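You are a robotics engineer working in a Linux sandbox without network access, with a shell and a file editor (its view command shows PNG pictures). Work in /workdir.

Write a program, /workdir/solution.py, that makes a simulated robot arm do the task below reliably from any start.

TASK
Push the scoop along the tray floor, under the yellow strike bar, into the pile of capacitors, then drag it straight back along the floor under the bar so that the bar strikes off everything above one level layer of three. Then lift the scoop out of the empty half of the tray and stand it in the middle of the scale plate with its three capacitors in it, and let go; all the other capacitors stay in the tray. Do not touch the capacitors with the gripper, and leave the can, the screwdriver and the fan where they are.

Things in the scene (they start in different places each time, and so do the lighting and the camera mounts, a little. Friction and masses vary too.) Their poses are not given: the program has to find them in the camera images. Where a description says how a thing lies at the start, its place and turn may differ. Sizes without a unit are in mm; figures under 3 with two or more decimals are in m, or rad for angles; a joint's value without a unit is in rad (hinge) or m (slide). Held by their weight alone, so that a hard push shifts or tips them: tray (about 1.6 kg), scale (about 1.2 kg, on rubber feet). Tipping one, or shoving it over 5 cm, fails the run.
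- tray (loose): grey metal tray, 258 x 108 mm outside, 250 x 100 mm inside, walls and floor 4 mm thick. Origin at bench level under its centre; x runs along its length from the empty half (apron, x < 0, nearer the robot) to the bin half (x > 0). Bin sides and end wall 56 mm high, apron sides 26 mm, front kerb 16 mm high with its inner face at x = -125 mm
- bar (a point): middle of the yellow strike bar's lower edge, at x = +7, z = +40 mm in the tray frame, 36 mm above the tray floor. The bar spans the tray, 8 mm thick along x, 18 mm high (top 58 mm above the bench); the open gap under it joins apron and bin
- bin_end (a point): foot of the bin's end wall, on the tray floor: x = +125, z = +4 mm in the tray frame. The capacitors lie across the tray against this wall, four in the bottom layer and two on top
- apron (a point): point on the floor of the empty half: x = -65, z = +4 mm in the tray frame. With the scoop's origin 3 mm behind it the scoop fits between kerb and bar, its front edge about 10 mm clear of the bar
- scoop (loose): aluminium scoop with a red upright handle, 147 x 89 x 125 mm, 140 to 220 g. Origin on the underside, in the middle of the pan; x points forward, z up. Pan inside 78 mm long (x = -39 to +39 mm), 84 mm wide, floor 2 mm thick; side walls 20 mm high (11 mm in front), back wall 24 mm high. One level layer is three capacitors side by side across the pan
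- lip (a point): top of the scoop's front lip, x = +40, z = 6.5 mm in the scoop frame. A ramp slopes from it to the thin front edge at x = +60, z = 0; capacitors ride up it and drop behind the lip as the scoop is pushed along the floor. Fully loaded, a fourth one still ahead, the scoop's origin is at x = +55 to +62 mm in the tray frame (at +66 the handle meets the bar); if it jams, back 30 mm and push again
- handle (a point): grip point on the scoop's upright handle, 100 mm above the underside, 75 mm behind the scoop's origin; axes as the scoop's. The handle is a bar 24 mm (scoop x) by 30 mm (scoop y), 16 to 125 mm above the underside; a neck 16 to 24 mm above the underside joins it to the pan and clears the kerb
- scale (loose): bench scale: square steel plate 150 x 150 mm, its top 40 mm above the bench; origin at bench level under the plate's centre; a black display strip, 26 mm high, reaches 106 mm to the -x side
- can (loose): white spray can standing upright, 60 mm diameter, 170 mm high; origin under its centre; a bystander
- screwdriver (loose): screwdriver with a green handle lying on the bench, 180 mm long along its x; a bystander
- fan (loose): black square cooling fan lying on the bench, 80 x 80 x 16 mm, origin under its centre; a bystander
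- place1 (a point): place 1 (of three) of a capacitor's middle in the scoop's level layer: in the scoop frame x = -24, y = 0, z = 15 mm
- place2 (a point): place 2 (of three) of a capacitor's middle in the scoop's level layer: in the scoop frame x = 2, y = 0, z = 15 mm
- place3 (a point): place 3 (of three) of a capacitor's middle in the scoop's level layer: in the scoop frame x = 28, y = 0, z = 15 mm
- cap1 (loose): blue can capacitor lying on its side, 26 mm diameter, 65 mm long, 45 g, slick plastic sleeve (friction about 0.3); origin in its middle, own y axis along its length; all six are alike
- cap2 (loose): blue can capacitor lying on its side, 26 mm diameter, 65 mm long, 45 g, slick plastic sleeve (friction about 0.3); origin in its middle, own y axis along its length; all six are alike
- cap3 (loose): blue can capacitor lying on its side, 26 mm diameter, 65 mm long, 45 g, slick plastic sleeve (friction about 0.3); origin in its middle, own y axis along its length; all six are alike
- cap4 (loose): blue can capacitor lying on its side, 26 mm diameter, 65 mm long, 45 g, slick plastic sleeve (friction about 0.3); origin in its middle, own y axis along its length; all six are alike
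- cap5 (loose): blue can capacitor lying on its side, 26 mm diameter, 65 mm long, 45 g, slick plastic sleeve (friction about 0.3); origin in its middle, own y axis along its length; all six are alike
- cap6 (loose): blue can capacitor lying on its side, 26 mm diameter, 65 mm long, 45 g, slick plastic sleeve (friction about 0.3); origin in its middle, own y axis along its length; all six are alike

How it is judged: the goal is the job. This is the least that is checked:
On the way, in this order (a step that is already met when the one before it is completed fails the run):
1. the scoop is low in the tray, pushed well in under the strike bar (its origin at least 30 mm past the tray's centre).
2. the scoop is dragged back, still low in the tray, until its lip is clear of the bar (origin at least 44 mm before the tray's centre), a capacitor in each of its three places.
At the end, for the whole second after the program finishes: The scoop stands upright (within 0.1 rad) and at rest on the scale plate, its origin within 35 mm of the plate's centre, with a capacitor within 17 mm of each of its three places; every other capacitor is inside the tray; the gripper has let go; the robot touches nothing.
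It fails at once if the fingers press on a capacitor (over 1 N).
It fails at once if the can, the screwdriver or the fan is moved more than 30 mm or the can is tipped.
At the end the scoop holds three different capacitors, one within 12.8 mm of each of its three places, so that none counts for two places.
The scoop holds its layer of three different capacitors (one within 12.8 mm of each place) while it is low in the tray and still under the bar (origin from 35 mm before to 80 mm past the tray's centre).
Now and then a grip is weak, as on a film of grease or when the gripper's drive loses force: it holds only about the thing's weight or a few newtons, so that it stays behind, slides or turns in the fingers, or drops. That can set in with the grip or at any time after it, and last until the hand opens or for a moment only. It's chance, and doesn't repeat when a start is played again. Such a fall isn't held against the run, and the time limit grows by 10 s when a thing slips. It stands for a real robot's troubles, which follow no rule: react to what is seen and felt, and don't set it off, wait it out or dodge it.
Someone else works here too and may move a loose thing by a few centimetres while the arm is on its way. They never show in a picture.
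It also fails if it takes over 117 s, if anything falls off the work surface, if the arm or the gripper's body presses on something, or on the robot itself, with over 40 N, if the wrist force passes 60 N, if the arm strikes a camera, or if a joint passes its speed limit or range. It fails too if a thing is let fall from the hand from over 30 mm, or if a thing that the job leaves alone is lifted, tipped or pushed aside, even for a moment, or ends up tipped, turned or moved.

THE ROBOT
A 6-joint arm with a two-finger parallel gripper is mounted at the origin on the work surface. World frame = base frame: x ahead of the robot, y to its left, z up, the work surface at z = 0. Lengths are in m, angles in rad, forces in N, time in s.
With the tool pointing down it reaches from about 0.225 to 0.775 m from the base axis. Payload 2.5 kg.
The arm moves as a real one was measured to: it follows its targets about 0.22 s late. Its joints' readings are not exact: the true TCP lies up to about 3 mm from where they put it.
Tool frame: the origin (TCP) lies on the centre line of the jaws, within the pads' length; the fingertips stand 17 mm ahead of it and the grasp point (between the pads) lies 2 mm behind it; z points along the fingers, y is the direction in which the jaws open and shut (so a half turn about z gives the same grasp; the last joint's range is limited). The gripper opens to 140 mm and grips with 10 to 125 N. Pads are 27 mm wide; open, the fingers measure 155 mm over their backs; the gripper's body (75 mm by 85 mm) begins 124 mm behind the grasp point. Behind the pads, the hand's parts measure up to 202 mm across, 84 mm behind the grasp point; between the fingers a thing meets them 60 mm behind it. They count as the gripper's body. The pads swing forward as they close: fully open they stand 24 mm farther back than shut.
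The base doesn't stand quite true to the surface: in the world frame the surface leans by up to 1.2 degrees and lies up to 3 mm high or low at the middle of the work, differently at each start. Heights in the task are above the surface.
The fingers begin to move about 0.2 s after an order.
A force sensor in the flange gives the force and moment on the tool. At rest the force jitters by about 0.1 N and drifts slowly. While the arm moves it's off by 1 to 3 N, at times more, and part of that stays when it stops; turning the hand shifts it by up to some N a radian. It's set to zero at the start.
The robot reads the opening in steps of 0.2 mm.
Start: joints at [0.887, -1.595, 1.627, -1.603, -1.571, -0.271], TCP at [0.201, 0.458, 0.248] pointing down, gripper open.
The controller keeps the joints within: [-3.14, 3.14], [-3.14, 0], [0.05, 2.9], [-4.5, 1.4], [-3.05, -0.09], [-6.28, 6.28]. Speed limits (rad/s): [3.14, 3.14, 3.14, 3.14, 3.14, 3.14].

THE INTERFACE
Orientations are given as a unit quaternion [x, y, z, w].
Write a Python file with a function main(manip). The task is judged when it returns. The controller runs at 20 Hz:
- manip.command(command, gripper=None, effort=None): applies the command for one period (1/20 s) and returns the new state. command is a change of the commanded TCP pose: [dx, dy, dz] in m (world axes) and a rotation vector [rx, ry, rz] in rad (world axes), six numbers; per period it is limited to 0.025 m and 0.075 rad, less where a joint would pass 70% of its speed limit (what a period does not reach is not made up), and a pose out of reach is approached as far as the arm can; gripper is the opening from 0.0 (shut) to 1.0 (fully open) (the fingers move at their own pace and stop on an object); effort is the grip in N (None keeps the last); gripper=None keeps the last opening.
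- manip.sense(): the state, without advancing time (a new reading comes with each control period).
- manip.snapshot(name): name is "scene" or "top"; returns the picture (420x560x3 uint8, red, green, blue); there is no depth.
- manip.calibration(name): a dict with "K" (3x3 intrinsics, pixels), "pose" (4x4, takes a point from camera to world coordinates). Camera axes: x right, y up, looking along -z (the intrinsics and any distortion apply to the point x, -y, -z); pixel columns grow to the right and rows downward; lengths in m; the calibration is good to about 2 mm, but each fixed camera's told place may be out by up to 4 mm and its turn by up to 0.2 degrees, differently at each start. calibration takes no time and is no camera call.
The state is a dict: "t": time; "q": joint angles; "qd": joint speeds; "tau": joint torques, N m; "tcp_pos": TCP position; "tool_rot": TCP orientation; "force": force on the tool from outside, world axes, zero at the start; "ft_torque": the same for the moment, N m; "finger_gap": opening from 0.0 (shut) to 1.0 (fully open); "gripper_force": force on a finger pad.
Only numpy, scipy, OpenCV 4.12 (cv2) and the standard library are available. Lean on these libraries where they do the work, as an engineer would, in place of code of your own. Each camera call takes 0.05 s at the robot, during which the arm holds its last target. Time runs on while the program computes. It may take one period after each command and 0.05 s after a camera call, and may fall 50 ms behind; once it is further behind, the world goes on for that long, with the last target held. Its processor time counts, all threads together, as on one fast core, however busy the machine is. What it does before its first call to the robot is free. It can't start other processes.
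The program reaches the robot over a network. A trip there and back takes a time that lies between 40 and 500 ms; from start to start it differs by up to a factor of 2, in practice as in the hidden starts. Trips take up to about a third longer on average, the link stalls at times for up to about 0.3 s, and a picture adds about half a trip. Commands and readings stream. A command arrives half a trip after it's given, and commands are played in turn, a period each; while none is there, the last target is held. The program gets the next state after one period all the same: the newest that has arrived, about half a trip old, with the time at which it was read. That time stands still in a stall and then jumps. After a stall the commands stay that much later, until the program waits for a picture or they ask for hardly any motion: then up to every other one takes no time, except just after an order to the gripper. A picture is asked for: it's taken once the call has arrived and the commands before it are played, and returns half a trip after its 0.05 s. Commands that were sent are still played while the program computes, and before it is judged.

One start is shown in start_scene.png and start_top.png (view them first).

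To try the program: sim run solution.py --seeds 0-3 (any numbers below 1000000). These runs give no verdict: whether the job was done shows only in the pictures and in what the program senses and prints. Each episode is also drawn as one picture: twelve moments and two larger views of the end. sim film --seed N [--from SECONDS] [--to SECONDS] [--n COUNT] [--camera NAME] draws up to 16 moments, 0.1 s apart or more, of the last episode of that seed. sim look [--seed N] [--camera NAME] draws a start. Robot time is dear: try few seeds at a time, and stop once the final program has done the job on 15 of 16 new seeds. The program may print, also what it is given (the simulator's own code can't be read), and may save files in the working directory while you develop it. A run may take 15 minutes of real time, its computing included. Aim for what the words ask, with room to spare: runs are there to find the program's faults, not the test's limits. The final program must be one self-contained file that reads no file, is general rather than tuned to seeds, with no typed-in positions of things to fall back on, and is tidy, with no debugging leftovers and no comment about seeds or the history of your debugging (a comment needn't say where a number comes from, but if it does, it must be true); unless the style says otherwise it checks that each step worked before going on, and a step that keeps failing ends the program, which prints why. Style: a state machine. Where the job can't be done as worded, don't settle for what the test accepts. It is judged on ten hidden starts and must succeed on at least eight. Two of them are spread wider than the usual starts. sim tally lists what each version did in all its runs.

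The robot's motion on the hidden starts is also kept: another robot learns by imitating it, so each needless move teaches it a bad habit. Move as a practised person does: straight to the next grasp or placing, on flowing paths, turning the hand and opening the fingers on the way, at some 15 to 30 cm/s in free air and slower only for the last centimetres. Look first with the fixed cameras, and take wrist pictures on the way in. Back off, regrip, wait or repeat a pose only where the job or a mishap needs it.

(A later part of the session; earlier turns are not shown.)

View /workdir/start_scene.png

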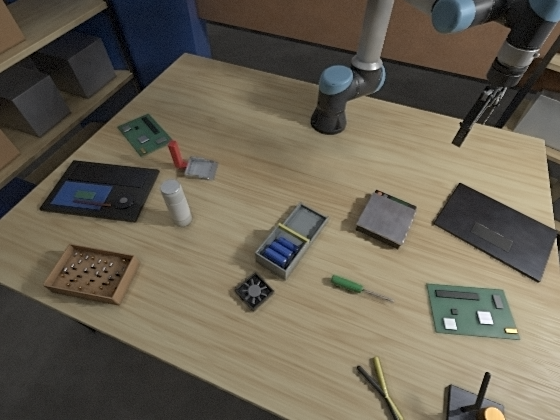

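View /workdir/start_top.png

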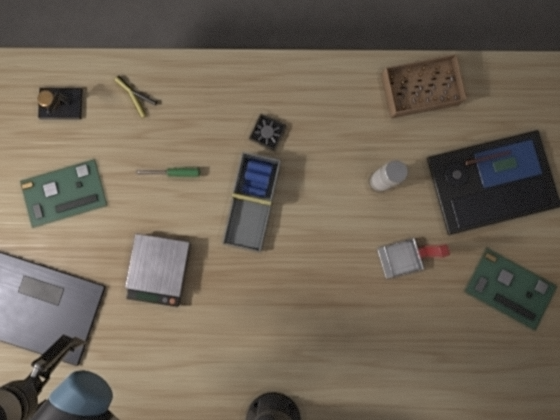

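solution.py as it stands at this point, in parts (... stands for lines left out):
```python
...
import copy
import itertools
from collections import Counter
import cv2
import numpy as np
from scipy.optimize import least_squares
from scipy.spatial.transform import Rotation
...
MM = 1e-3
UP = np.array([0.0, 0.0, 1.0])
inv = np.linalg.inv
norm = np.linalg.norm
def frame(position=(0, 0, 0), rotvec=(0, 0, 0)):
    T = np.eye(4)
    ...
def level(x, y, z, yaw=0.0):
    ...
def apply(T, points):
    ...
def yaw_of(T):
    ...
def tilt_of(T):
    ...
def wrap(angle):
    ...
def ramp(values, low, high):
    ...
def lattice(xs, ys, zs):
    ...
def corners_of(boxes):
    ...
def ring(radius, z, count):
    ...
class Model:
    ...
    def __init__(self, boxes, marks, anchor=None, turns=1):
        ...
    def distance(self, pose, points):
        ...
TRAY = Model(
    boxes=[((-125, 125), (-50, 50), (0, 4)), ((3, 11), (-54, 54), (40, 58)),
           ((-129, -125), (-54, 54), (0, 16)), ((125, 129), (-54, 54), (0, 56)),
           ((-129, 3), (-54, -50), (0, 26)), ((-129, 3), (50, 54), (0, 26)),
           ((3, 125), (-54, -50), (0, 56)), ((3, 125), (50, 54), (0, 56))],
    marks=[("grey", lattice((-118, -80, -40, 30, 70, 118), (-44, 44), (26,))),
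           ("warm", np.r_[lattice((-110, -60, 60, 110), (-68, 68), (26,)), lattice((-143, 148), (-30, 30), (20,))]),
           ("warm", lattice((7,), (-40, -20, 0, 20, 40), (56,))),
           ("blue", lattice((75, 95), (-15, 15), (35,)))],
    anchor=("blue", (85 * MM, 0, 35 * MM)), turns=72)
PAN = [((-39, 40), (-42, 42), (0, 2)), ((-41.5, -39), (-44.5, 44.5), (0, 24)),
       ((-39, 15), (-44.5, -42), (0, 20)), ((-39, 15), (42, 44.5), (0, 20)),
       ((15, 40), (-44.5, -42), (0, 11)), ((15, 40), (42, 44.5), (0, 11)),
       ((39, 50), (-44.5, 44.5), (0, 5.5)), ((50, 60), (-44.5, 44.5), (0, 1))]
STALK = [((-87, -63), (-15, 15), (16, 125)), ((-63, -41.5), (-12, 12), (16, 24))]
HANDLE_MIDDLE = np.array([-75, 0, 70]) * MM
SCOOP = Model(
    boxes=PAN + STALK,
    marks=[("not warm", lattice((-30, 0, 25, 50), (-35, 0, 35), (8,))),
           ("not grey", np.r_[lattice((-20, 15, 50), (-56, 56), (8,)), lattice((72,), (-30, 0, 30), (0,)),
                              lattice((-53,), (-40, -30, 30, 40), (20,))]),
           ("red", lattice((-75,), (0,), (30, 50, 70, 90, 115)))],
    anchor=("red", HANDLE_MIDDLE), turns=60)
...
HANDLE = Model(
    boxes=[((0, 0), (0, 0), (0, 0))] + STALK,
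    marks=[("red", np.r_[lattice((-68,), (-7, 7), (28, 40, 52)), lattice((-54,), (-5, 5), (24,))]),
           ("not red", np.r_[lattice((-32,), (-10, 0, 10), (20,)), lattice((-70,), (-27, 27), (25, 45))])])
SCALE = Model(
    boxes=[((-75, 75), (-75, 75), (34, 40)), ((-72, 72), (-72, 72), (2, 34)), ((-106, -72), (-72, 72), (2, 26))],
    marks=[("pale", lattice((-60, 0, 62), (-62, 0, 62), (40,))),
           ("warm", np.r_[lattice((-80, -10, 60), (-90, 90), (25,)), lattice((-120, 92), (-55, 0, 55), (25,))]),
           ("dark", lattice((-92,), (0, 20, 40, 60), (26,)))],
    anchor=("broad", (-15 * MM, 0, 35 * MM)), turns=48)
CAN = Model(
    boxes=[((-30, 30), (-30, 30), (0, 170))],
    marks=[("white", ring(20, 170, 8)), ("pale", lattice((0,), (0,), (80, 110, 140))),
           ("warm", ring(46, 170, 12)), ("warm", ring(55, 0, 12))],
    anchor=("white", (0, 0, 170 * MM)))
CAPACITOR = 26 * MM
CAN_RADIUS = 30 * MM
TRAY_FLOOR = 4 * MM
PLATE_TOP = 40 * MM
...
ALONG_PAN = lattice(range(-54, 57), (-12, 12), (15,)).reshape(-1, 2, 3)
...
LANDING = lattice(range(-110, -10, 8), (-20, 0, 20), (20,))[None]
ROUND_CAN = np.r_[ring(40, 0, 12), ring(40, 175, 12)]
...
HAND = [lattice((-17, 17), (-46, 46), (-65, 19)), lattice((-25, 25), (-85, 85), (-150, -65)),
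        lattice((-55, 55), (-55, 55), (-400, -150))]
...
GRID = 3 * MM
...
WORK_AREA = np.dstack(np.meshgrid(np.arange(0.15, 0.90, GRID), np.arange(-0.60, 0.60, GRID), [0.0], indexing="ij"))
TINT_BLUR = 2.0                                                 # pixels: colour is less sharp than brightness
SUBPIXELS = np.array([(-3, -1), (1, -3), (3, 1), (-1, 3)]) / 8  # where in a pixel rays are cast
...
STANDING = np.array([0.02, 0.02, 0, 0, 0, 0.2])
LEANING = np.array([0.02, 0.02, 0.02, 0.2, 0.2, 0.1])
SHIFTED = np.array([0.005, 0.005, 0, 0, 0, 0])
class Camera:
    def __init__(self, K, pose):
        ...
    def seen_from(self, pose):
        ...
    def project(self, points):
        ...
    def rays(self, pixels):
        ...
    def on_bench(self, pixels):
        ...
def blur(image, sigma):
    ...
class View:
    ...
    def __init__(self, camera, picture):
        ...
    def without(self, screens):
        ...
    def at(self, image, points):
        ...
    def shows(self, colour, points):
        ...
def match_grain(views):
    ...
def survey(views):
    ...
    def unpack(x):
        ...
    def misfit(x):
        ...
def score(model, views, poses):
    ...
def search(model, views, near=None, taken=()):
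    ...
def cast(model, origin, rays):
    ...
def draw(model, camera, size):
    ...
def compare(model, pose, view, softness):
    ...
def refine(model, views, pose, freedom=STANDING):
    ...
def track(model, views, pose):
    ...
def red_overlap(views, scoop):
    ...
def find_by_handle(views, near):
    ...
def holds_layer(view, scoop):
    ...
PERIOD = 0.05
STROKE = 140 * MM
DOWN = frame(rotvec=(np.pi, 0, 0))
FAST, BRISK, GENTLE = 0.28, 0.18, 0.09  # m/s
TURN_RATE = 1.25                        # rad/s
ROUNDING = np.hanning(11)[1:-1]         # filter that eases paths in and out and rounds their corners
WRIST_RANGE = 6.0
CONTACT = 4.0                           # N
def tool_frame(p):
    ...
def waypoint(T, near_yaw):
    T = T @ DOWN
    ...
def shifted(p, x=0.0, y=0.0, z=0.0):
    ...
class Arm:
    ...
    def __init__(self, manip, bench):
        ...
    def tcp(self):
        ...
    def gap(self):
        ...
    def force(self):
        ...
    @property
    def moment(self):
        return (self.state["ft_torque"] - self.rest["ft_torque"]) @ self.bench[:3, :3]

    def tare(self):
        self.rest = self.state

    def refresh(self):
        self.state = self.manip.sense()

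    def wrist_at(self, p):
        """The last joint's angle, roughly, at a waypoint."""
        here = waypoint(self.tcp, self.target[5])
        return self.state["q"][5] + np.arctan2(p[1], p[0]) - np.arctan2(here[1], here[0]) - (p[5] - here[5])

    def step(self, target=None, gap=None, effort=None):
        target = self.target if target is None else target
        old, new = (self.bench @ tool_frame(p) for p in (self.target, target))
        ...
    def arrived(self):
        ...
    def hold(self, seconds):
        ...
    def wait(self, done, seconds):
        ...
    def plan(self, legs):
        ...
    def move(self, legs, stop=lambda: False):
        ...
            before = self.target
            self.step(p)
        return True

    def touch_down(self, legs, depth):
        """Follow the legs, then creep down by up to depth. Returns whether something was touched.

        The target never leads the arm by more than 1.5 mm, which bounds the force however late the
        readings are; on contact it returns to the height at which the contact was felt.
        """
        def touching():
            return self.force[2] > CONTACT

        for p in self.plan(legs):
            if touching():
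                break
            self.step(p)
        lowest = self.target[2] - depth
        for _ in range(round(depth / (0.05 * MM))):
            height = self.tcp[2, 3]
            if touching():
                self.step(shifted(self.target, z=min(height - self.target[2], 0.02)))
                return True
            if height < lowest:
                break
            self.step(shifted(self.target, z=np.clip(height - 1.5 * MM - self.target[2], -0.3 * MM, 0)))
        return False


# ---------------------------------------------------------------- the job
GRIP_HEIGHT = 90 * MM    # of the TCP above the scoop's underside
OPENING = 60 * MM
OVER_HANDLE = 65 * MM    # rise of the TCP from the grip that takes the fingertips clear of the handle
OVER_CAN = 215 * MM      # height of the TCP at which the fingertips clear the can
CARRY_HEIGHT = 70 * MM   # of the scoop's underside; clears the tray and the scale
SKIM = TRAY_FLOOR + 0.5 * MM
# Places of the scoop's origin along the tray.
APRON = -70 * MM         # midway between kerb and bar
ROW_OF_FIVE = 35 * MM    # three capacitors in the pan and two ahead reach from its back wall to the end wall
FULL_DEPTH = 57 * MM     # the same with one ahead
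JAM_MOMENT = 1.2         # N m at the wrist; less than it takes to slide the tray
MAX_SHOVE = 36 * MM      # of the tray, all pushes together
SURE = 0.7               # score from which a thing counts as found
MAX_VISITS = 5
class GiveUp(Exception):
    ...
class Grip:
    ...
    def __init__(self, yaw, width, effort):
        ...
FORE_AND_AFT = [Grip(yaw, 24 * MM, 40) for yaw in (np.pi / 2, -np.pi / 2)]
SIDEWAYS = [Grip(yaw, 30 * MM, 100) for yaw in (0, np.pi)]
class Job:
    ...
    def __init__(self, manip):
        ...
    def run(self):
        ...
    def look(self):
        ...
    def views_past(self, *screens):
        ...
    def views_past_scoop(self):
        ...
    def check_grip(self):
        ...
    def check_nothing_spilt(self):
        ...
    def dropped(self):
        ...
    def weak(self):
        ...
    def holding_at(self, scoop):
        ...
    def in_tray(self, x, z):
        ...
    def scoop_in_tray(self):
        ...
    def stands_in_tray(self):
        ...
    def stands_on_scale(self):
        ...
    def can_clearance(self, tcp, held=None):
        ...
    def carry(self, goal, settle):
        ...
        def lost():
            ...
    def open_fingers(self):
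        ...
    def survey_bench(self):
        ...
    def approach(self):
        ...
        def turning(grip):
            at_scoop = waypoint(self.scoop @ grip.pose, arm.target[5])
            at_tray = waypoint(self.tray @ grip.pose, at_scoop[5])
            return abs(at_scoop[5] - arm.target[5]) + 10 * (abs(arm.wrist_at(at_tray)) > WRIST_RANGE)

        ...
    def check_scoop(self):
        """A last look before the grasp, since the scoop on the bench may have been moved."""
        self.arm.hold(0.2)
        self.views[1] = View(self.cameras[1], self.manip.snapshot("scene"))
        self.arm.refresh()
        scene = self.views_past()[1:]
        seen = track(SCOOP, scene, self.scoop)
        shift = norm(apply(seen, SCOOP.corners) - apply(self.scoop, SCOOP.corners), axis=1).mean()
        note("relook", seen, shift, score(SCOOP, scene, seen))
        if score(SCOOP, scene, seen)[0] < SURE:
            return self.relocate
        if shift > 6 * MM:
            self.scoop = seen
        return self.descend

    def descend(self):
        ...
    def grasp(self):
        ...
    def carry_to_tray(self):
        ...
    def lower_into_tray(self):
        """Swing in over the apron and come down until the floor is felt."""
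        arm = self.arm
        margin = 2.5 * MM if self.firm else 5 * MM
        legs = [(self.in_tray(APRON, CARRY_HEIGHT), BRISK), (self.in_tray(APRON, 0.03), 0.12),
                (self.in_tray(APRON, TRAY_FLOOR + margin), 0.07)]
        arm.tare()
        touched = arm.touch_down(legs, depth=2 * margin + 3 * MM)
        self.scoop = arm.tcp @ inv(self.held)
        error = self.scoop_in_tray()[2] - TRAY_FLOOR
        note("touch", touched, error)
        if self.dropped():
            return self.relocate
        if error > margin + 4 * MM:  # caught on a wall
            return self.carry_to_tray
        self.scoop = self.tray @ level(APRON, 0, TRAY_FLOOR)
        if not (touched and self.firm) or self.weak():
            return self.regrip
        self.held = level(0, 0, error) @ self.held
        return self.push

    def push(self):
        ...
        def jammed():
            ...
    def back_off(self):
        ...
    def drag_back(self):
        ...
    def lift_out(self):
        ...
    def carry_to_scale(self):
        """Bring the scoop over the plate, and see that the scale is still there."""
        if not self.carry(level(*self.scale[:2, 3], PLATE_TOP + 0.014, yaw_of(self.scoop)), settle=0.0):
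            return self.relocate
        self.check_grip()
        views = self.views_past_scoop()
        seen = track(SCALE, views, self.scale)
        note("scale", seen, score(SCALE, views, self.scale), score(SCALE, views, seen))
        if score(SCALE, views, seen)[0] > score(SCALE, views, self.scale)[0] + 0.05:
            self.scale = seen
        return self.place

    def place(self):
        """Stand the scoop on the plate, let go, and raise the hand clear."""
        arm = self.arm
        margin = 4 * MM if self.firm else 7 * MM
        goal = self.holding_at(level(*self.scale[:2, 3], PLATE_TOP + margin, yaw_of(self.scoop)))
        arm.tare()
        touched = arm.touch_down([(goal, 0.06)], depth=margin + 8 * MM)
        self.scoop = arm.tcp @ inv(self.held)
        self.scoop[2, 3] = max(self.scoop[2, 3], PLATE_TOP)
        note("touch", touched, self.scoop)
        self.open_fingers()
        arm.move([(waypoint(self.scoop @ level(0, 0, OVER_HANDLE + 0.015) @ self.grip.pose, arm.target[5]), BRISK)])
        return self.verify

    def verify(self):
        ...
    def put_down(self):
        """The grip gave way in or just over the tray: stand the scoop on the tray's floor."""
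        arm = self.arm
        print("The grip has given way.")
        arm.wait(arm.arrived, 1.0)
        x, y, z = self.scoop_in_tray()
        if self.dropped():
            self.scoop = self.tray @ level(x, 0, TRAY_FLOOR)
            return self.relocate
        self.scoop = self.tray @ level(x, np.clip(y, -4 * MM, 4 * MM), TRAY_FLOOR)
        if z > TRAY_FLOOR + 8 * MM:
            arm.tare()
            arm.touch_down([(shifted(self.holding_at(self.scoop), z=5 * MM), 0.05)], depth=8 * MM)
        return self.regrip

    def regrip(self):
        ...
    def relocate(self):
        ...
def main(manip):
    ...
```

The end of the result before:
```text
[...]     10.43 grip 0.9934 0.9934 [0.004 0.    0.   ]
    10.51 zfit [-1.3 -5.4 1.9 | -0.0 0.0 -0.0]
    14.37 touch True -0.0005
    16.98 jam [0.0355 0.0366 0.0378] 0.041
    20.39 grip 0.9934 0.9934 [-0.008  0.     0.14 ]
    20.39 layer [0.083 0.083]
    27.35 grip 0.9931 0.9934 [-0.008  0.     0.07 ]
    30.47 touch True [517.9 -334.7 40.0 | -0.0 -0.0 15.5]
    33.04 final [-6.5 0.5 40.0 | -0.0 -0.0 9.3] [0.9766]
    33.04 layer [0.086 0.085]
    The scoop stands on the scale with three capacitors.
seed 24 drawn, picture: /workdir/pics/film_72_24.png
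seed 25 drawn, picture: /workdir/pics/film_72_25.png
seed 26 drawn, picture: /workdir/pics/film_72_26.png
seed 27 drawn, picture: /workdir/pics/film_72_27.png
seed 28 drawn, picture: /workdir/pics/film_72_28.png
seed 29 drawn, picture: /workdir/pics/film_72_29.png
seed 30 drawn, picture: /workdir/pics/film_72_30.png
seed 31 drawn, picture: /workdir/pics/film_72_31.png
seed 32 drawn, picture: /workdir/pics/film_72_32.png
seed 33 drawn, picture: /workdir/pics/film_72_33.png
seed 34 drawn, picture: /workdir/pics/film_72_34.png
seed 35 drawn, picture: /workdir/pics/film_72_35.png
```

```bash
cd /workdir; grep -e '^seed.*:' -e rooms run.log | cut -c1-120 | tail -9; awk '/^seed 35: /,/approach/' run.log|cut -c1-140; python3 -c "
import pickle,numpy as np
L=pickle.load(open('data/run35.pkl','rb'));print([round(s['q'][5],2) for s in L['st'][::20]])"
```

View /workdir/pics/film_72_35.png

```text
seed 27 drawn, picture: /workdir/pics/film_72_27.png
seed 28 drawn, picture: /workdir/pics/film_72_28.png
seed 29 drawn, picture: /workdir/pics/film_72_29.png
seed 30 drawn, picture: /workdir/pics/film_72_30.png
seed 31 drawn, picture: /workdir/pics/film_72_31.png
seed 32 drawn, picture: /workdir/pics/film_72_32.png
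seed 33 drawn, picture: /workdir/pics/film_72_33.png
seed 34 drawn, picture: /workdir/pics/film_72_34.png
seed 35 drawn, picture: /workdir/pics/film_72_35.png
seed 35: ran (34.5 s, 0.66 s of it while the program computed)
  peaks (forces smoothed over 0.04 s; joint_speed as a share of its limit): {'wrist_N': 14.25, 'joint_speed': 0.54}; upsets: ['scoop was mov
  printed:
    KEY 4865701
    0.00 STATE survey_bench
    0.98 scoop [537.8 220.3 0.0 | 0.0 0.0 -132.0] 0.9424
    1.04 tray [499.9 -100.0 0.0 | 0.0 0.0 15.0] 0.9868
    1.04 scale [512.9 -340.0 0.0 | 0.0 0.0 7.5] 0.942
    1.04 can [720.0 240.0 0.0 | 0.0 0.0 -180.0] 0.9116
    1.19 bench [0.0 -0.0 1.2 | 0.2 0.0 0.0] [485.5 -5.0 1223.7 | 4.0 0.7 -90.9] [1123.2 189.4 877.4 | 36.7 -0.0 107.0]
    1.19 start [535.1 214.4 0.0 | 0.0 0.0 -132.9] [499.0 -97.9 0.0 | 0.0 0.0 15.3]
    1.19 STATE approach
[np.float64(-0.27), np.float64(-0.63), np.float64(-1.86), np.float64(-2.18), np.float64(-2.22), np.float64(-2.22), np.float64(-3.11), np.float64(-4.68), np.float64(-5.46), np.float64(-5.69), np.float64(-5.69), np.float64(-5.69), np.float64(-5.69), np.float64(-5.56), np.float64(-5.49), np.float64(-5.53), np.float64(-5.67), np.float64(-5.68), np.float64(-4.81), np.float64(-3.61), np.float64(-2.4), np.float64(-1.19), np.float64(0.04), np.float64(0.4), np.float64(0.4), np.float64(0.4), np.float64(0.4)]
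```

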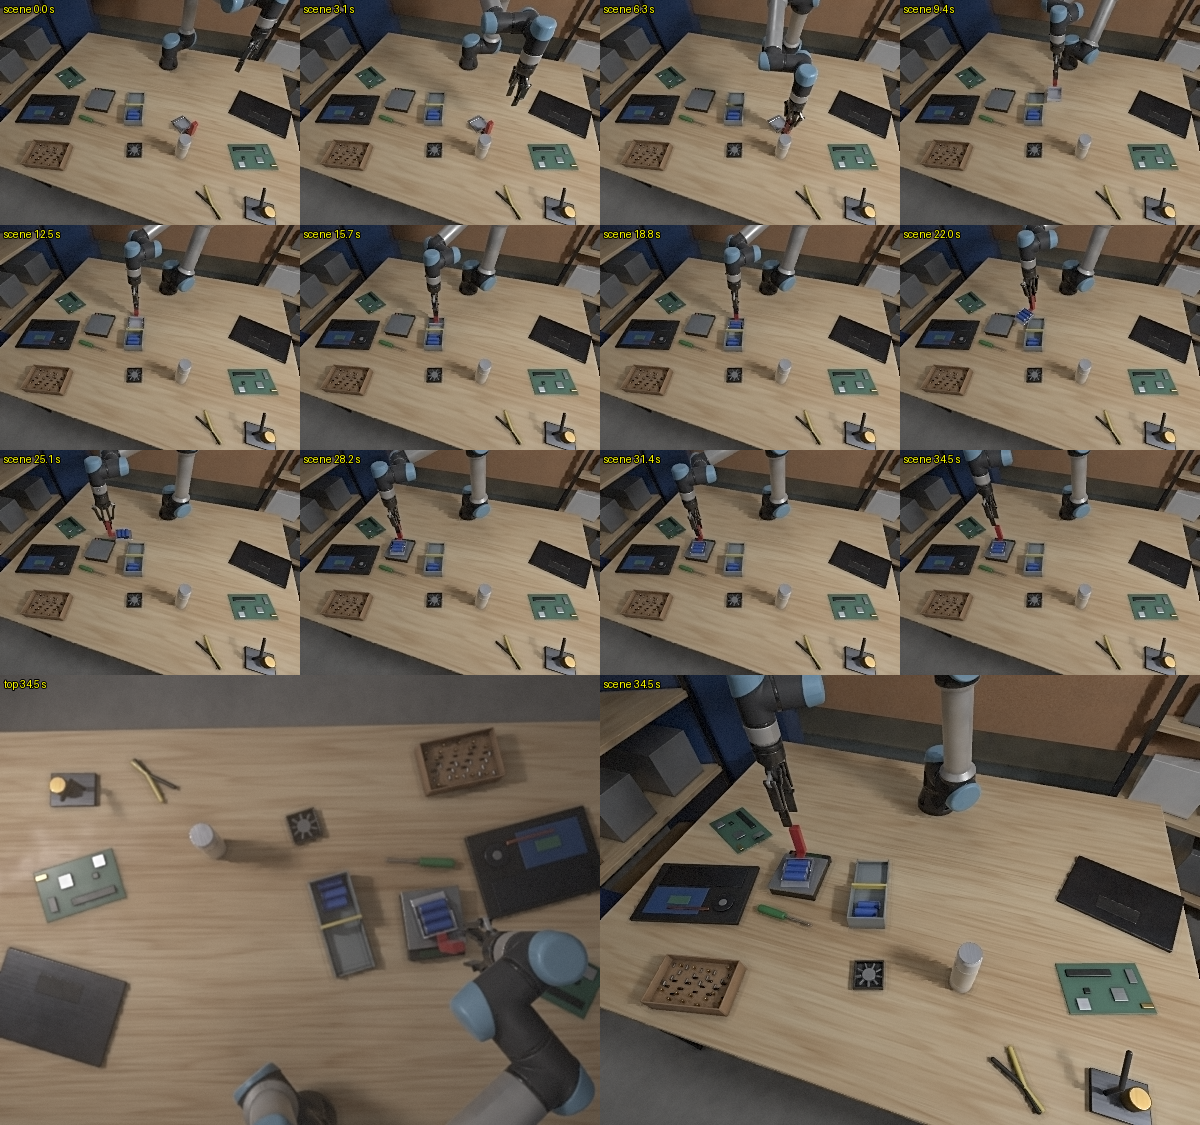

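```bash
cd /workdir; python3 - <<'E'
s=open('solution.py').read()
def rep(a,b):
    global s
    assert a in s,a
    s=s.replace(a,b)
rep('''            return abs(at_scoop[5] - arm.target[5]) + 10 * (abs(arm.wrist_at(at_tray)) > WRIST_RANGE)
''','''            at_scale = shifted(at_tray, *(self.scale - self.tray)[:3, 3])
            wound_up = max(abs(arm.wrist_at(p)) for p in (at_tray, at_scale)) > WRIST_RANGE - 0.4
            return wound_up, abs(at_scoop[5] - arm.target[5])
''')
rep('''    def refresh(self):
        self.state = self.manip.sense()
''','''    def refresh(self):
        """Read the state after a picture. If the arm rests short of its target, go on from where it is."""
        self.state = self.manip.sense()
        if norm(self.state["qd"]) < 0.005 and norm(self.tcp[:3, 3] - self.target[:3]) > 4 * MM:
            self.target = waypoint(self.tcp, self.target[5])
''')
rep('''        if shift > 6 * MM:
            self.scoop = seen
        return self.descend''','''        if shift < 6 * MM:  # the first estimate, from both cameras, is the better one
            return self.descend
        self.scoop = seen
        return self.descend if self.can_clearance(seen @ self.held) > 5 * MM else self.approach''')
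rep("never leads the arm by more than 1.5 mm","never leads the arm by more than 1.8 mm");rep("height - 1.5 * MM - self","height - 1.8 * MM - self")
rep("margin = 2.5 * MM if self.firm else 5 * MM","margin = 2.5 * MM if self.firm else 10 * MM")
rep("depth=2 * margin + 3 * MM","depth=margin + 6 * MM")
rep("margin = 4 * MM if self.firm else 7 * MM","margin = 3.5 * MM if self.firm else OVER_PLATE")
rep("PLATE_TOP + 0.014","PLATE_TOP + OVER_PLATE");rep("SKIM = TRAY","OVER_PLATE = 14 * MM     # the same, above the plate, for the last look before placing\nSKIM = TRAY")
rep('''        if z > TRAY_FLOOR + 8 * MM:
            arm.tare()
            arm.touch_down([(shifted(self.holding_at(self.scoop), z=5 * MM), 0.05)], depth=8 * MM)''','''        if z > TRAY_FLOOR + 5 * MM:
            arm.tare()
            arm.touch_down([], depth=z - TRAY_FLOOR)''')
open('solution.py','w').write(s)
E
sed -n '/^# -* the arm/,$p' solution.py; awk 'length>120{print FILENAME": "FNR}' solution.py
```

```text
# ---------------------------------------------------------------- the arm
PERIOD = 0.05
STROKE = 140 * MM
DOWN = frame(rotvec=(np.pi, 0, 0))
FAST, BRISK, GENTLE = 0.28, 0.18, 0.09  # m/s
TURN_RATE = 1.25                        # rad/s
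ROUNDING = np.hanning(11)[1:-1]         # filter that eases paths in and out and rounds their corners
WRIST_RANGE = 6.0
CONTACT = 4.0                           # N


def tool_frame(p):
    """TCP frame from a waypoint [x, y, z, lean x, lean y, yaw], whose yaw counts on past a half turn."""
    return level(p[0], p[1], p[2], p[5]) @ frame(rotvec=(p[3], p[4], 0)) @ DOWN


def waypoint(T, near_yaw):
    T = T @ DOWN
    yaw = near_yaw + wrap(yaw_of(T) - near_yaw)
    lean = Rotation.from_matrix((level(0, 0, 0, -yaw) @ T)[:3, :3]).as_rotvec()
    return np.r_[T[:3, 3], lean[:2], yaw + lean[2]]


def shifted(p, x=0.0, y=0.0, z=0.0):
    return p + (x, y, z, 0, 0, 0)


class Arm:
    """Streams motions to the robot. Poses and forces are in the bench frame."""

    def __init__(self, manip, bench):
        self.manip, self.bench = manip, bench
        self.state = manip.sense()
        self.target = waypoint(self.tcp, 0.0)
        self.tare()

    @property
    def tcp(self):
        return inv(self.bench) @ frame(self.state["tcp_pos"], Rotation.from_quat(self.state["tool_rot"]).as_rotvec())

    @property
    def gap(self):
        return self.state["finger_gap"] * STROKE

    @property
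    def force(self):
        return (self.state["force"] - self.rest["force"]) @ self.bench[:3, :3]

    @property
    def moment(self):
        return (self.state["ft_torque"] - self.rest["ft_torque"]) @ self.bench[:3, :3]

    def tare(self):
        self.rest = self.state

    def refresh(self):
        """Read the state after a picture. If the arm rests short of its target, go on from where it is."""
        self.state = self.manip.sense()
        if norm(self.state["qd"]) < 0.005 and norm(self.tcp[:3, 3] - self.target[:3]) > 4 * MM:
            self.target = waypoint(self.tcp, self.target[5])

    def wrist_at(self, p):
        """The last joint's angle, roughly, at a waypoint."""
        here = waypoint(self.tcp, self.target[5])
        return self.state["q"][5] + np.arctan2(p[1], p[0]) - np.arctan2(here[1], here[0]) - (p[5] - here[5])

    def step(self, target=None, gap=None, effort=None):
        target = self.target if target is None else target
        old, new = (self.bench @ tool_frame(p) for p in (self.target, target))
        turn = Rotation.from_matrix(new[:3, :3] @ old[:3, :3].T).as_rotvec()
        self.state = self.manip.command(np.r_[new[:3, 3] - old[:3, 3], turn],
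                                        gripper=None if gap is None else gap / STROKE, effort=effort)
        self.target = target

    def arrived(self):
        return norm(self.tcp[:3, 3] - self.target[:3]) < 1.5 * MM

    def hold(self, seconds):
        for _ in range(round(seconds / PERIOD)):
            self.step()

    def wait(self, done, seconds):
        """Hold still until done() or for so long. Returns done()."""
        for _ in range(round(seconds / PERIOD)):
            if done():
                return True
            self.step()
        return done()

    def plan(self, legs):
        """Waypoints, one a period, along legs of (waypoint, speed), with the corners rounded."""
        times, points = [0.0], [self.target]
        for goal, speed in legs:
            change = goal - points[-1]
            times.append(times[-1] + max(norm(change[:3]) / speed, norm(change[3:]) / TURN_RATE, 1e-3))
            points.append(goal)
        pad = len(ROUNDING) - 1
        ticks = np.arange(1 - pad, np.ceil(times[-1] / PERIOD) + pad + 1) * PERIOD
        return np.transpose([np.convolve(np.interp(ticks, times, column), ROUNDING / ROUNDING.sum(), "valid")
                             for column in np.transpose(points)])

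    def move(self, legs, stop=lambda: False):
        """Follow the legs. Returns False, having braked, if stop() cut the move short."""
        before = self.target
        for p in self.plan(legs):
            if stop():
                pace = self.target - before
                for share in (0.6, 0.3):
                    self.step(self.target + share * pace)
                return False
            before = self.target
            self.step(p)
        return True

    def touch_down(self, legs, depth):
        """Follow the legs, then creep down by up to depth. Returns whether something was touched.

        The target never leads the arm by more than 1.8 mm, which bounds the force however late the
        readings are; on contact it returns to the height at which the contact was felt.
        """
        def touching():
            return self.force[2] > CONTACT

        for p in self.plan(legs):
            if touching():
                break
            self.step(p)
        lowest = self.target[2] - depth
        for _ in range(round(depth / (0.05 * MM))):
            height = self.tcp[2, 3]
            if touching():
                self.step(shifted(self.target, z=min(height - self.target[2], 0.02)))
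                return True
            if height < lowest:
                break
            self.step(shifted(self.target, z=np.clip(height - 1.8 * MM - self.target[2], -0.3 * MM, 0)))
        return False


# ---------------------------------------------------------------- the job
GRIP_HEIGHT = 90 * MM    # of the TCP above the scoop's underside
OPENING = 60 * MM
OVER_HANDLE = 65 * MM    # rise of the TCP from the grip that takes the fingertips clear of the handle
OVER_CAN = 215 * MM      # height of the TCP at which the fingertips clear the can
CARRY_HEIGHT = 70 * MM   # of the scoop's underside; clears the tray and the scale
OVER_PLATE = 14 * MM     # the same, above the plate, for the last look before placing
SKIM = TRAY_FLOOR + 0.5 * MM
# Places of the scoop's origin along the tray.
APRON = -70 * MM         # midway between kerb and bar
ROW_OF_FIVE = 35 * MM    # three capacitors in the pan and two ahead reach from its back wall to the end wall
FULL_DEPTH = 57 * MM     # the same with one ahead
JAM_MOMENT = 1.2         # N m at the wrist; less than it takes to slide the tray
MAX_SHOVE = 36 * MM      # of the tray, all pushes together
SURE = 0.7               # score from which a thing counts as found
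MAX_VISITS = 5


class GiveUp(Exception):
    pass


class Grip:
    """A way of holding the handle: the TCP in the scoop's frame, the width between the pads, the force."""

    def __init__(self, yaw, width, effort):
        self.pose, self.width, self.effort = level(-75 * MM, 0, GRIP_HEIGHT, yaw) @ DOWN, width, effort


# With the pads in front of and behind the handle, neither load nor push can pivot the scoop in the fingers.
# The grip from the sides relies on friction for that and is only used when the can is in the way.
FORE_AND_AFT = [Grip(yaw, 24 * MM, 40) for yaw in (np.pi / 2, -np.pi / 2)]
SIDEWAYS = [Grip(yaw, 30 * MM, 100) for yaw in (0, np.pi)]


class Job:
    """The state machine. Each state does one step, checks it, and returns the next state."""

    def __init__(self, manip):
        self.manip = manip
        self.arm = self.cameras = self.views = self.first_view = None
        self.scoop = self.tray = self.scale = self.can = None
        self.grip = None
        self.held = None      # the TCP in the scoop's frame, as last measured
        self.firm = True      # the scoop has not slid or turned in the fingers
        self.scooped = False  # the scoop has been pushed home and has not been seen short since
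        self.refill = False   # it has been pushed home before
        self.shoved = 0.0     # how far jams have moved the tray
        self.packs_at = ROW_OF_FIVE
        self.skim = SKIM

    def run(self):
        visits, state = Counter(), self.survey_bench
        while state:
            visits[state] += 1
            if visits[state] > MAX_VISITS:
                raise GiveUp(f"the step '{state.__name__}' keeps failing")
            note("STATE", state.__name__)
            state = state()

    # ---- seeing
    def look(self):
        """Take both pictures. The scene camera comes last, when the arm has settled."""
        self.views = [View(camera, self.manip.snapshot(name)) for name, camera in zip(("top", "scene"), self.cameras)]
        self.arm.refresh()

    def views_past(self, *screens):
        """The latest views without the hand, the can and any further screens."""
        screens += (apply(self.can, ROUND_CAN), *(apply(self.arm.tcp, box) for box in HAND))
        return [view.without(screens) for view in self.views]

    def views_past_scoop(self):
        return self.views_past(apply(self.scoop, corners_of(PAN)), apply(self.scoop, corners_of(STALK)))

    def check_grip(self):
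        """Find the handle's foot in the scene picture, and judge whether it has slid or turned in the fingers."""
        tcp, scene = self.arm.tcp, self.views[1:]
        # Between the pads it can slide down or across them, and turn about the jaws' axis.
        slips = np.array(list(itertools.product(np.arange(-8, 9, 4) * MM, np.arange(0, 56, 3) * MM,
                                                np.arange(-7, 8) * 0.07)))
        poses = [tcp @ frame((across, 0, down), (0, turn, 0)) @ inv(self.held) for across, down, turn in slips]
        scores = score(HANDLE, scene, poses)
        slight = (slips[:, 1] < 7 * MM) & (np.abs(slips[:, 2]) < 0.01)
        steady = scores[slight].max() > max(scores.max() - 0.05, SURE)
        note("grip", scores[slight].max(), scores.max(), slips[scores.argmax()])
        self.scoop = tcp @ inv(self.held) if steady else poses[scores.argmax()]
        self.held = inv(self.scoop) @ tcp
        self.firm = self.firm and steady and not self.weak()

    def check_nothing_spilt(self):
        """Give up if blue has turned up anywhere but in the tray and the scoop."""
        spots = WORK_AREA[::2, ::2] + 20 * MM * UP
        before = cv2.dilate(self.first_view.shows("blue", spots), np.ones((5, 5)))
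        spilt = (self.views[0].shows("blue", spots) - before > 0.8) & (self.views[1].shows("blue", spots) > 0.8)
        spilt &= (TRAY.distance(self.tray, spots) > 0.01) & (SCOOP.distance(self.scoop, spots) > 0.02)
        note("spilt", spilt.sum())
        if spilt.sum() > 8:
            raise GiveUp("a capacitor lies outside the tray, where the scoop cannot get it")

    # ---- holding and moving
    def dropped(self):
        return abs(self.arm.gap - self.grip.width) > 5 * MM

    def weak(self):
        return self.dropped() or self.arm.state["gripper_force"] < self.grip.effort / 3

    def holding_at(self, scoop):
        """The waypoint that puts the held scoop at the given pose."""
        return waypoint(scoop @ self.held, self.arm.target[5])

    def in_tray(self, x, z):
        return self.holding_at(self.tray @ level(x, 0, z))

    def scoop_in_tray(self):
        """Where the held scoop's origin is in the tray's frame, by the arm's latest reading."""
        return (inv(self.tray) @ self.arm.tcp @ inv(self.held))[:3, 3]

    def stands_in_tray(self):
        x, y, z = (inv(self.tray) @ self.scoop)[:3, 3]
        return -0.09 < x < 0.07 and abs(y) < 0.01 and abs(z - TRAY_FLOOR) < 7 * MM and tilt_of(self.scoop) < 0.1

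    def stands_on_scale(self):
        offset = self.scoop[:3, 3] - self.scale[:3, 3]
        return norm(offset[:2]) < 0.02 and abs(offset[2] - PLATE_TOP) < 8 * MM and tilt_of(self.scoop) < 0.1

    def can_clearance(self, tcp, held=None):
        """The room between the can and the hand, with the scoop if held, at a TCP frame."""
        can = apply(inv(tcp), self.can[:3, 3])[:2]
        room = norm(can - np.clip(can, (-0.022, -0.08), (0.022, 0.08)))
        if held is not None:
            room = min(room, SCOOP.distance(tcp @ inv(held), self.can[:3, 3]))
        return room - CAN_RADIUS

    def carry(self, goal, settle):
        """Lift the scoop, take it to a pose, round the can if need be, and look. Returns False if it is dropped."""
        arm, end = self.arm, self.holding_at(goal)
        rise = CARRY_HEIGHT - goal[2, 3]
        lifted = np.r_[arm.target[:2], end[2] + rise, arm.target[3:]]
        away = lifted[:2] - self.can[:2, 3]
        away /= norm(away)
        other_way = end - (0, 0, 0, 0, 0, 2 * np.pi * np.sign(end[5] - lifted[5]))
        routes = [[(lifted, BRISK), (shifted(lifted, *away * detour), BRISK),
                   (shifted(finish, z=rise), FAST), (finish, BRISK)]
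                  for finish in (end, other_way) if abs(arm.wrist_at(finish)) < WRIST_RANGE
                  for detour in (0, 0.04, 0.08, 0.13)]
        enough = min(0.035, *(self.can_clearance(tool_frame(p), self.held) - 3 * MM for p in (lifted, end)))
        rooms = []
        for route in routes:
            rooms.append(min(self.can_clearance(tool_frame(p), self.held) for p in arm.plan(route)[::2]))
            if rooms[-1] >= enough:
                break
        note("rooms", np.array(rooms), enough)

        def lost():
            self.scoop, self.firm = arm.tcp @ inv(self.held), self.firm and not self.weak()
            return self.dropped()

        if arm.move(routes[np.argmax(rooms)], lost):
            arm.hold(settle)
            self.look()
        return not lost()

    def open_fingers(self):
        arm = self.arm
        arm.step(gap=OPENING)
        if not arm.wait(lambda: arm.gap > self.grip.width + 8 * MM, 2.0):
            raise GiveUp("the fingers do not open")

    # ---- states
    def survey_bench(self):
        """Find the bench plane and the things on it."""
        self.views = [View(Camera(*(self.manip.calibration(name)[key] for key in ("K", "pose"))),
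                           self.manip.snapshot(name)) for name in ("top", "scene")]
        bench, self.cameras = survey(self.views)
        for view, camera in zip(self.views, self.cameras):
            view.camera = camera
        found = []
        for name, model in (("scoop", SCOOP), ("tray", TRAY), ("scale", SCALE), ("can", CAN)):
            pose, quality = search(model, self.views, taken=found if model is CAN else ())
            note(name, pose, quality)
            if quality < SURE:
                print(f"The {name} is not to be seen.")
                return self.survey_bench
            found.append((model, pose))
        scoop, tray, self.scale, self.can = (pose for _, pose in found)
        self.scoop, self.tray = refine(SCOOP, self.views, scoop), refine(TRAY, self.views, tray)
        self.first_view, self.arm = self.views[0], Arm(self.manip, bench)
        note("bench", bench, *[c.pose for c in self.cameras])
        note("start", self.scoop, self.tray)
        return self.approach

    def approach(self):
        """Bring the hand over the handle, turning it and setting the fingers on the way."""
        arm = self.arm

        def turning(grip):
            at_scoop = waypoint(self.scoop @ grip.pose, arm.target[5])
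            at_tray = waypoint(self.tray @ grip.pose, at_scoop[5])
            at_scale = shifted(at_tray, *(self.scale - self.tray)[:3, 3])
            wound_up = max(abs(arm.wrist_at(p)) for p in (at_tray, at_scale)) > WRIST_RANGE - 0.4
            return wound_up, abs(at_scoop[5] - arm.target[5])

        self.grip = max((min(grips, key=turning) for grips in (FORE_AND_AFT, SIDEWAYS)),
                        key=lambda grip: min(self.can_clearance(self.scoop @ grip.pose), 12 * MM))
        self.held = self.grip.pose
        over = self.holding_at(self.scoop @ level(0, 0, OVER_HANDLE))
        high = np.r_[over[:2], max(over[2], OVER_CAN), over[3:]]
        middle = (arm.target + high) / 2
        middle[:2] *= max(1, 0.32 / norm(middle[:2]))  # bow out from the base
        arm.step(gap=OPENING)
        arm.move([(middle, FAST), (high, FAST), (over, BRISK)])
        return self.check_scoop if norm(self.scoop[2] - (0, 0, 1, 0)) < MM else self.descend

    def check_scoop(self):
        """A last look before the grasp, since the scoop on the bench may have been moved."""
        self.arm.hold(0.2)
        self.views[1] = View(self.cameras[1], self.manip.snapshot("scene"))
        self.arm.refresh()
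        scene = self.views_past()[1:]
        seen = track(SCOOP, scene, self.scoop)
        shift = norm(apply(seen, SCOOP.corners) - apply(self.scoop, SCOOP.corners), axis=1).mean()
        note("relook", seen, shift, score(SCOOP, scene, seen))
        if score(SCOOP, scene, seen)[0] < SURE:
            return self.relocate
        if shift < 6 * MM:  # the first estimate, from both cameras, is the better one
            return self.descend
        self.scoop = seen
        return self.descend if self.can_clearance(seen @ self.held) > 5 * MM else self.approach

    def descend(self):
        arm = self.arm
        over = self.holding_at(self.scoop @ level(0, 0, OVER_HANDLE))
        arm.tare()
        if arm.move([(over, BRISK), (self.holding_at(self.scoop), 0.13)], lambda: arm.force[2] > 2 * CONTACT):
            return self.grasp
        return self.relocate

    def grasp(self):
        self.arm.step(gap=0.0, effort=self.grip.effort)
        if not self.arm.wait(lambda: not self.weak(), 1.6):
            return self.relocate if self.dropped() else self.regrip
        self.firm = True
        if self.stands_in_tray():
            return self.drag_back if self.scooped else self.push
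        return self.carry_to_scale if self.scooped else self.carry_to_tray

    def carry_to_tray(self):
        """Bring the scoop alongside the apron, where both cameras see it against the wood, and measure both."""
        side = -np.sign((inv(self.tray) @ self.scale)[1, 3])
        stop = max((self.tray @ level(APRON - back, side * aside, CARRY_HEIGHT)
                    for back, aside in ((0, 0.125), (0.04, 0.125), (0.04, 0.06))),
                   key=lambda pose: min(SCOOP.distance(pose, self.can[:3, 3]) - CAN_RADIUS, 0.035))
        if not self.carry(stop, settle=0.35):
            return self.relocate
        self.check_grip()
        expected = self.scoop
        jaws = np.round(np.abs(self.grip.pose[:3, 1]))
        freedom = np.r_[[5 * MM] * 3, jaws * (0.0 if self.firm else 0.1)]
        self.scoop = refine(SCOOP, self.views_past(), expected, freedom)
        note("zfit", inv(expected) @ self.scoop)
        if self.firm and self.scoop[2, 3] > expected[2, 3] - 4 * MM:  # within the cameras' error: trust the arm
            self.scoop[2, 3] = expected[2, 3]
        self.held = inv(self.scoop) @ self.arm.tcp
        views = self.views_past_scoop()
        self.tray = track(TRAY, views, self.tray)
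        note("tray", self.tray, self.held, score(TRAY, views, self.tray))
        if np.min([view.shows("blue", apply(self.tray, LANDING)) for view in views], 0).max() > 0.8:
            raise GiveUp("a capacitor lies in the empty half of the tray, where the scoop has to go in")
        return self.lower_into_tray if score(TRAY, views, self.tray)[0] > SURE else self.carry_to_tray

    def lower_into_tray(self):
        """Swing in over the apron and come down until the floor is felt."""
        arm = self.arm
        margin = 2.5 * MM if self.firm else 10 * MM
        legs = [(self.in_tray(APRON, CARRY_HEIGHT), BRISK), (self.in_tray(APRON, 0.03), 0.12),
                (self.in_tray(APRON, TRAY_FLOOR + margin), 0.07)]
        arm.tare()
        touched = arm.touch_down(legs, depth=margin + 6 * MM)
        self.scoop = arm.tcp @ inv(self.held)
        error = self.scoop_in_tray()[2] - TRAY_FLOOR
        note("touch", touched, error)
        if self.dropped():
            return self.relocate
        if error > margin + 4 * MM:  # caught on a wall
            return self.carry_to_tray
        self.scoop = self.tray @ level(APRON, 0, TRAY_FLOOR)
        if not (touched and self.firm) or self.weak():
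            return self.regrip
        self.held = level(0, 0, error) @ self.held
        return self.push

    def push(self):
        """Push along the floor into the pile until the capacitors are packed against the end wall."""
        arm, start = self.arm, self.scoop_in_tray()[0]
        strained = []  # the depths of the latest unbroken run of readings that show the strain of a jam

        def jammed():
            depth = self.scoop_in_tray()[0]
            if depth > start + 5 * MM and arm.moment @ self.tray[:3, 1] > JAM_MOMENT:
                strained.append(depth)
            else:
                strained.clear()
            return len(strained) >= 3 or self.weak()

        # The readings come late, so stop just past where the pile should pack, rather than shove the tray along,
        # and only go on to the full depth if it has not packed there.
        packs_at = ROW_OF_FIVE - CAPACITOR if self.refill else self.packs_at
        for stage in ([(start, 0.01), (-0.025, 0.09), (packs_at - 5 * MM, 0.055), (packs_at + 6 * MM, 0.035)],
                      [(FULL_DEPTH, 0.02)]):
            legs = [(self.in_tray(x, self.skim), speed) for x, speed in stage if x >= start]
            if arm.move(legs, jammed):
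                arm.wait(lambda: jammed() or arm.arrived() and not strained, 1.5)
            if len(strained) >= 3 or self.weak():
                break
        if self.weak():
            return self.put_down
        reached = (inv(self.tray) @ tool_frame(arm.target) @ inv(self.held))[0, 3]
        note("jam", np.array(strained), reached)
        # On a refill the pile lies flat and packs sooner.
        if not strained or strained[0] > ROW_OF_FIVE - 8 * MM or self.refill:
            self.tray = self.tray @ level(reached - strained[0] - MM if strained else 0, 0, 0)
            self.scooped, self.refill, self.skim = True, True, SKIM
            return self.drag_back
        self.packs_at = strained[0]
        return self.back_off

    def back_off(self):
        """The push jammed short: back 30 mm, see how far the tray has gone, and push again.

        The next push runs a little higher, so that the ramp lifts a capacitor out of the packed row.
        """
        print("The scoop has jammed.")
        self.skim = SKIM + 4 * MM
        self.arm.move([(self.in_tray(max(self.packs_at - 0.03, APRON), SKIM), 0.06)])
        self.look()
        self.scoop = self.arm.tcp @ inv(self.held)
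        tray = track(TRAY, self.views_past_scoop()[1:], self.tray)
        self.shoved += norm((tray - self.tray)[:2, 3])
        self.tray = tray
        note("shoved", tray, self.shoved)
        if self.shoved > MAX_SHOVE:
            raise GiveUp("the scoop keeps jamming, and another push would move the tray too far")
        return self.push

    def drag_back(self):
        """Drag straight back along the floor, under the bar, to the middle of the apron."""
        if not self.arm.move([(self.in_tray(APRON, SKIM), 0.08)], self.dropped) or self.weak():
            return self.put_down
        return self.lift_out

    def lift_out(self):
        """Raise the scoop off the floor, and check grip and load before leaving the tray."""
        self.arm.move([(self.in_tray(APRON, 0.022), GENTLE)])
        self.look()
        self.check_grip()
        if not self.firm:
            return self.put_down
        self.scooped = holds_layer(self.views[1], self.scoop)
        if not self.scooped:
            print("The scoop is short of a full layer.")
            return self.carry_to_tray
        self.scale = track(SCALE, self.views_past_scoop(), self.scale)
        note("scale", self.scale)
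        return self.carry_to_scale

    def carry_to_scale(self):
        """Bring the scoop over the plate, and see that the scale is still there."""
        if not self.carry(level(*self.scale[:2, 3], PLATE_TOP + OVER_PLATE, yaw_of(self.scoop)), settle=0.0):
            return self.relocate
        self.check_grip()
        views = self.views_past_scoop()
        seen = track(SCALE, views, self.scale)
        note("scale", seen, score(SCALE, views, self.scale), score(SCALE, views, seen))
        if score(SCALE, views, seen)[0] > score(SCALE, views, self.scale)[0] + 0.05:
            self.scale = seen
        return self.place

    def place(self):
        """Stand the scoop on the plate, let go, and raise the hand clear."""
        arm = self.arm
        margin = 3.5 * MM if self.firm else OVER_PLATE
        goal = self.holding_at(level(*self.scale[:2, 3], PLATE_TOP + margin, yaw_of(self.scoop)))
        arm.tare()
        touched = arm.touch_down([(goal, 0.06)], depth=margin + 8 * MM)
        self.scoop = arm.tcp @ inv(self.held)
        self.scoop[2, 3] = max(self.scoop[2, 3], PLATE_TOP)
        note("touch", touched, self.scoop)
        self.open_fingers()
        arm.move([(waypoint(self.scoop @ level(0, 0, OVER_HANDLE + 0.015) @ self.grip.pose, arm.target[5]), BRISK)])
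        return self.verify

    def verify(self):
        self.look()
        scene = self.views_past()[1:]
        self.scoop = refine(HANDLE, scene, self.scoop, SHIFTED)
        note("final", inv(self.scale) @ self.scoop, score(HANDLE, scene, self.scoop))
        if score(HANDLE, scene, self.scoop)[0] > SURE and self.stands_on_scale() and holds_layer(self.views[1], self.scoop):
            self.check_nothing_spilt()
            print("The scoop stands on the scale with three capacitors.")
            return None
        return self.relocate

    # ---- states for mishaps
    def put_down(self):
        """The grip gave way in or just over the tray: stand the scoop on the tray's floor."""
        arm = self.arm
        print("The grip has given way.")
        arm.wait(arm.arrived, 1.0)
        x, y, z = self.scoop_in_tray()
        if self.dropped():
            self.scoop = self.tray @ level(x, 0, TRAY_FLOOR)
            return self.relocate
        self.scoop = self.tray @ level(x, np.clip(y, -4 * MM, 4 * MM), TRAY_FLOOR)
        if z > TRAY_FLOOR + 5 * MM:
            arm.tare()
            arm.touch_down([], depth=z - TRAY_FLOOR)
        return self.regrip

    def regrip(self):
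        """Open, and take hold afresh of the handle that stands between the fingers."""
        self.open_fingers()
        self.held = self.grip.pose
        self.arm.move([(self.holding_at(self.scoop), GENTLE)])
        self.arm.tare()
        return self.grasp

    def relocate(self):
        """The scoop is not where it should be: swing the hand out of the cameras' way and find it again."""
        arm = self.arm
        print("Looking for the scoop.")
        self.open_fingers()
        high = np.r_[arm.target[:2], 0.24, 0, 0, arm.target[5]]
        bearing = np.arctan2(self.scoop[1, 3], self.scoop[0, 3]) - 0.6
        arm.move([(high, BRISK), (np.r_[0.38 * np.cos(bearing), 0.38 * np.sin(bearing), high[2:]], FAST)])
        self.look()
        scoop = find_by_handle(self.views, self.scoop)
        note("found", scoop)
        if scoop is None:
            return self.relocate
        if tilt_of(scoop) > 0.9:
            raise GiveUp("the scoop has fallen over")
        self.scoop = scoop
        views = self.views_past_scoop()
        self.tray, self.scale = track(TRAY, views, self.tray), track(SCALE, views, self.scale)
        # If it stands on the plate, the tray's floor or the bench, make use of that.
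        grip_point = apply(scoop, HANDLE_MIDDLE)
        height = (PLATE_TOP if SCALE.distance(self.scale, scoop[:3, 3]) == 0 else
                  TRAY_FLOOR if TRAY.distance(self.tray, scoop[:3, 3]) == 0 else 0.0)
        if tilt_of(scoop) < 0.08 and abs(grip_point[2] - HANDLE_MIDDLE[2] - height) < 6 * MM:
            yaw = yaw_of(self.tray if height == TRAY_FLOOR else scoop)
            upright = level(*grip_point[:2], HANDLE_MIDDLE[2] + height, yaw) @ frame(-HANDLE_MIDDLE)
            self.scoop = refine(HANDLE, self.views, upright, SHIFTED) if height else track(SCOOP, self.views, upright)
        note("found", self.scoop, self.tray, self.scale)
        self.check_nothing_spilt()
        under_bar = self.stands_in_tray() and (inv(self.tray) @ self.scoop)[0, 3] > APRON + 0.03
        self.scooped = self.scooped and (under_bar or holds_layer(self.views[0], self.scoop))
        if self.scooped and self.stands_on_scale():
            print("The scoop stands on the scale with three capacitors.")
            return None
        return self.approach


def main(manip):
    try:
        Job(manip).run()
    except GiveUp as reason:
        print("Stopped:", reason)
solution.py: 995
```

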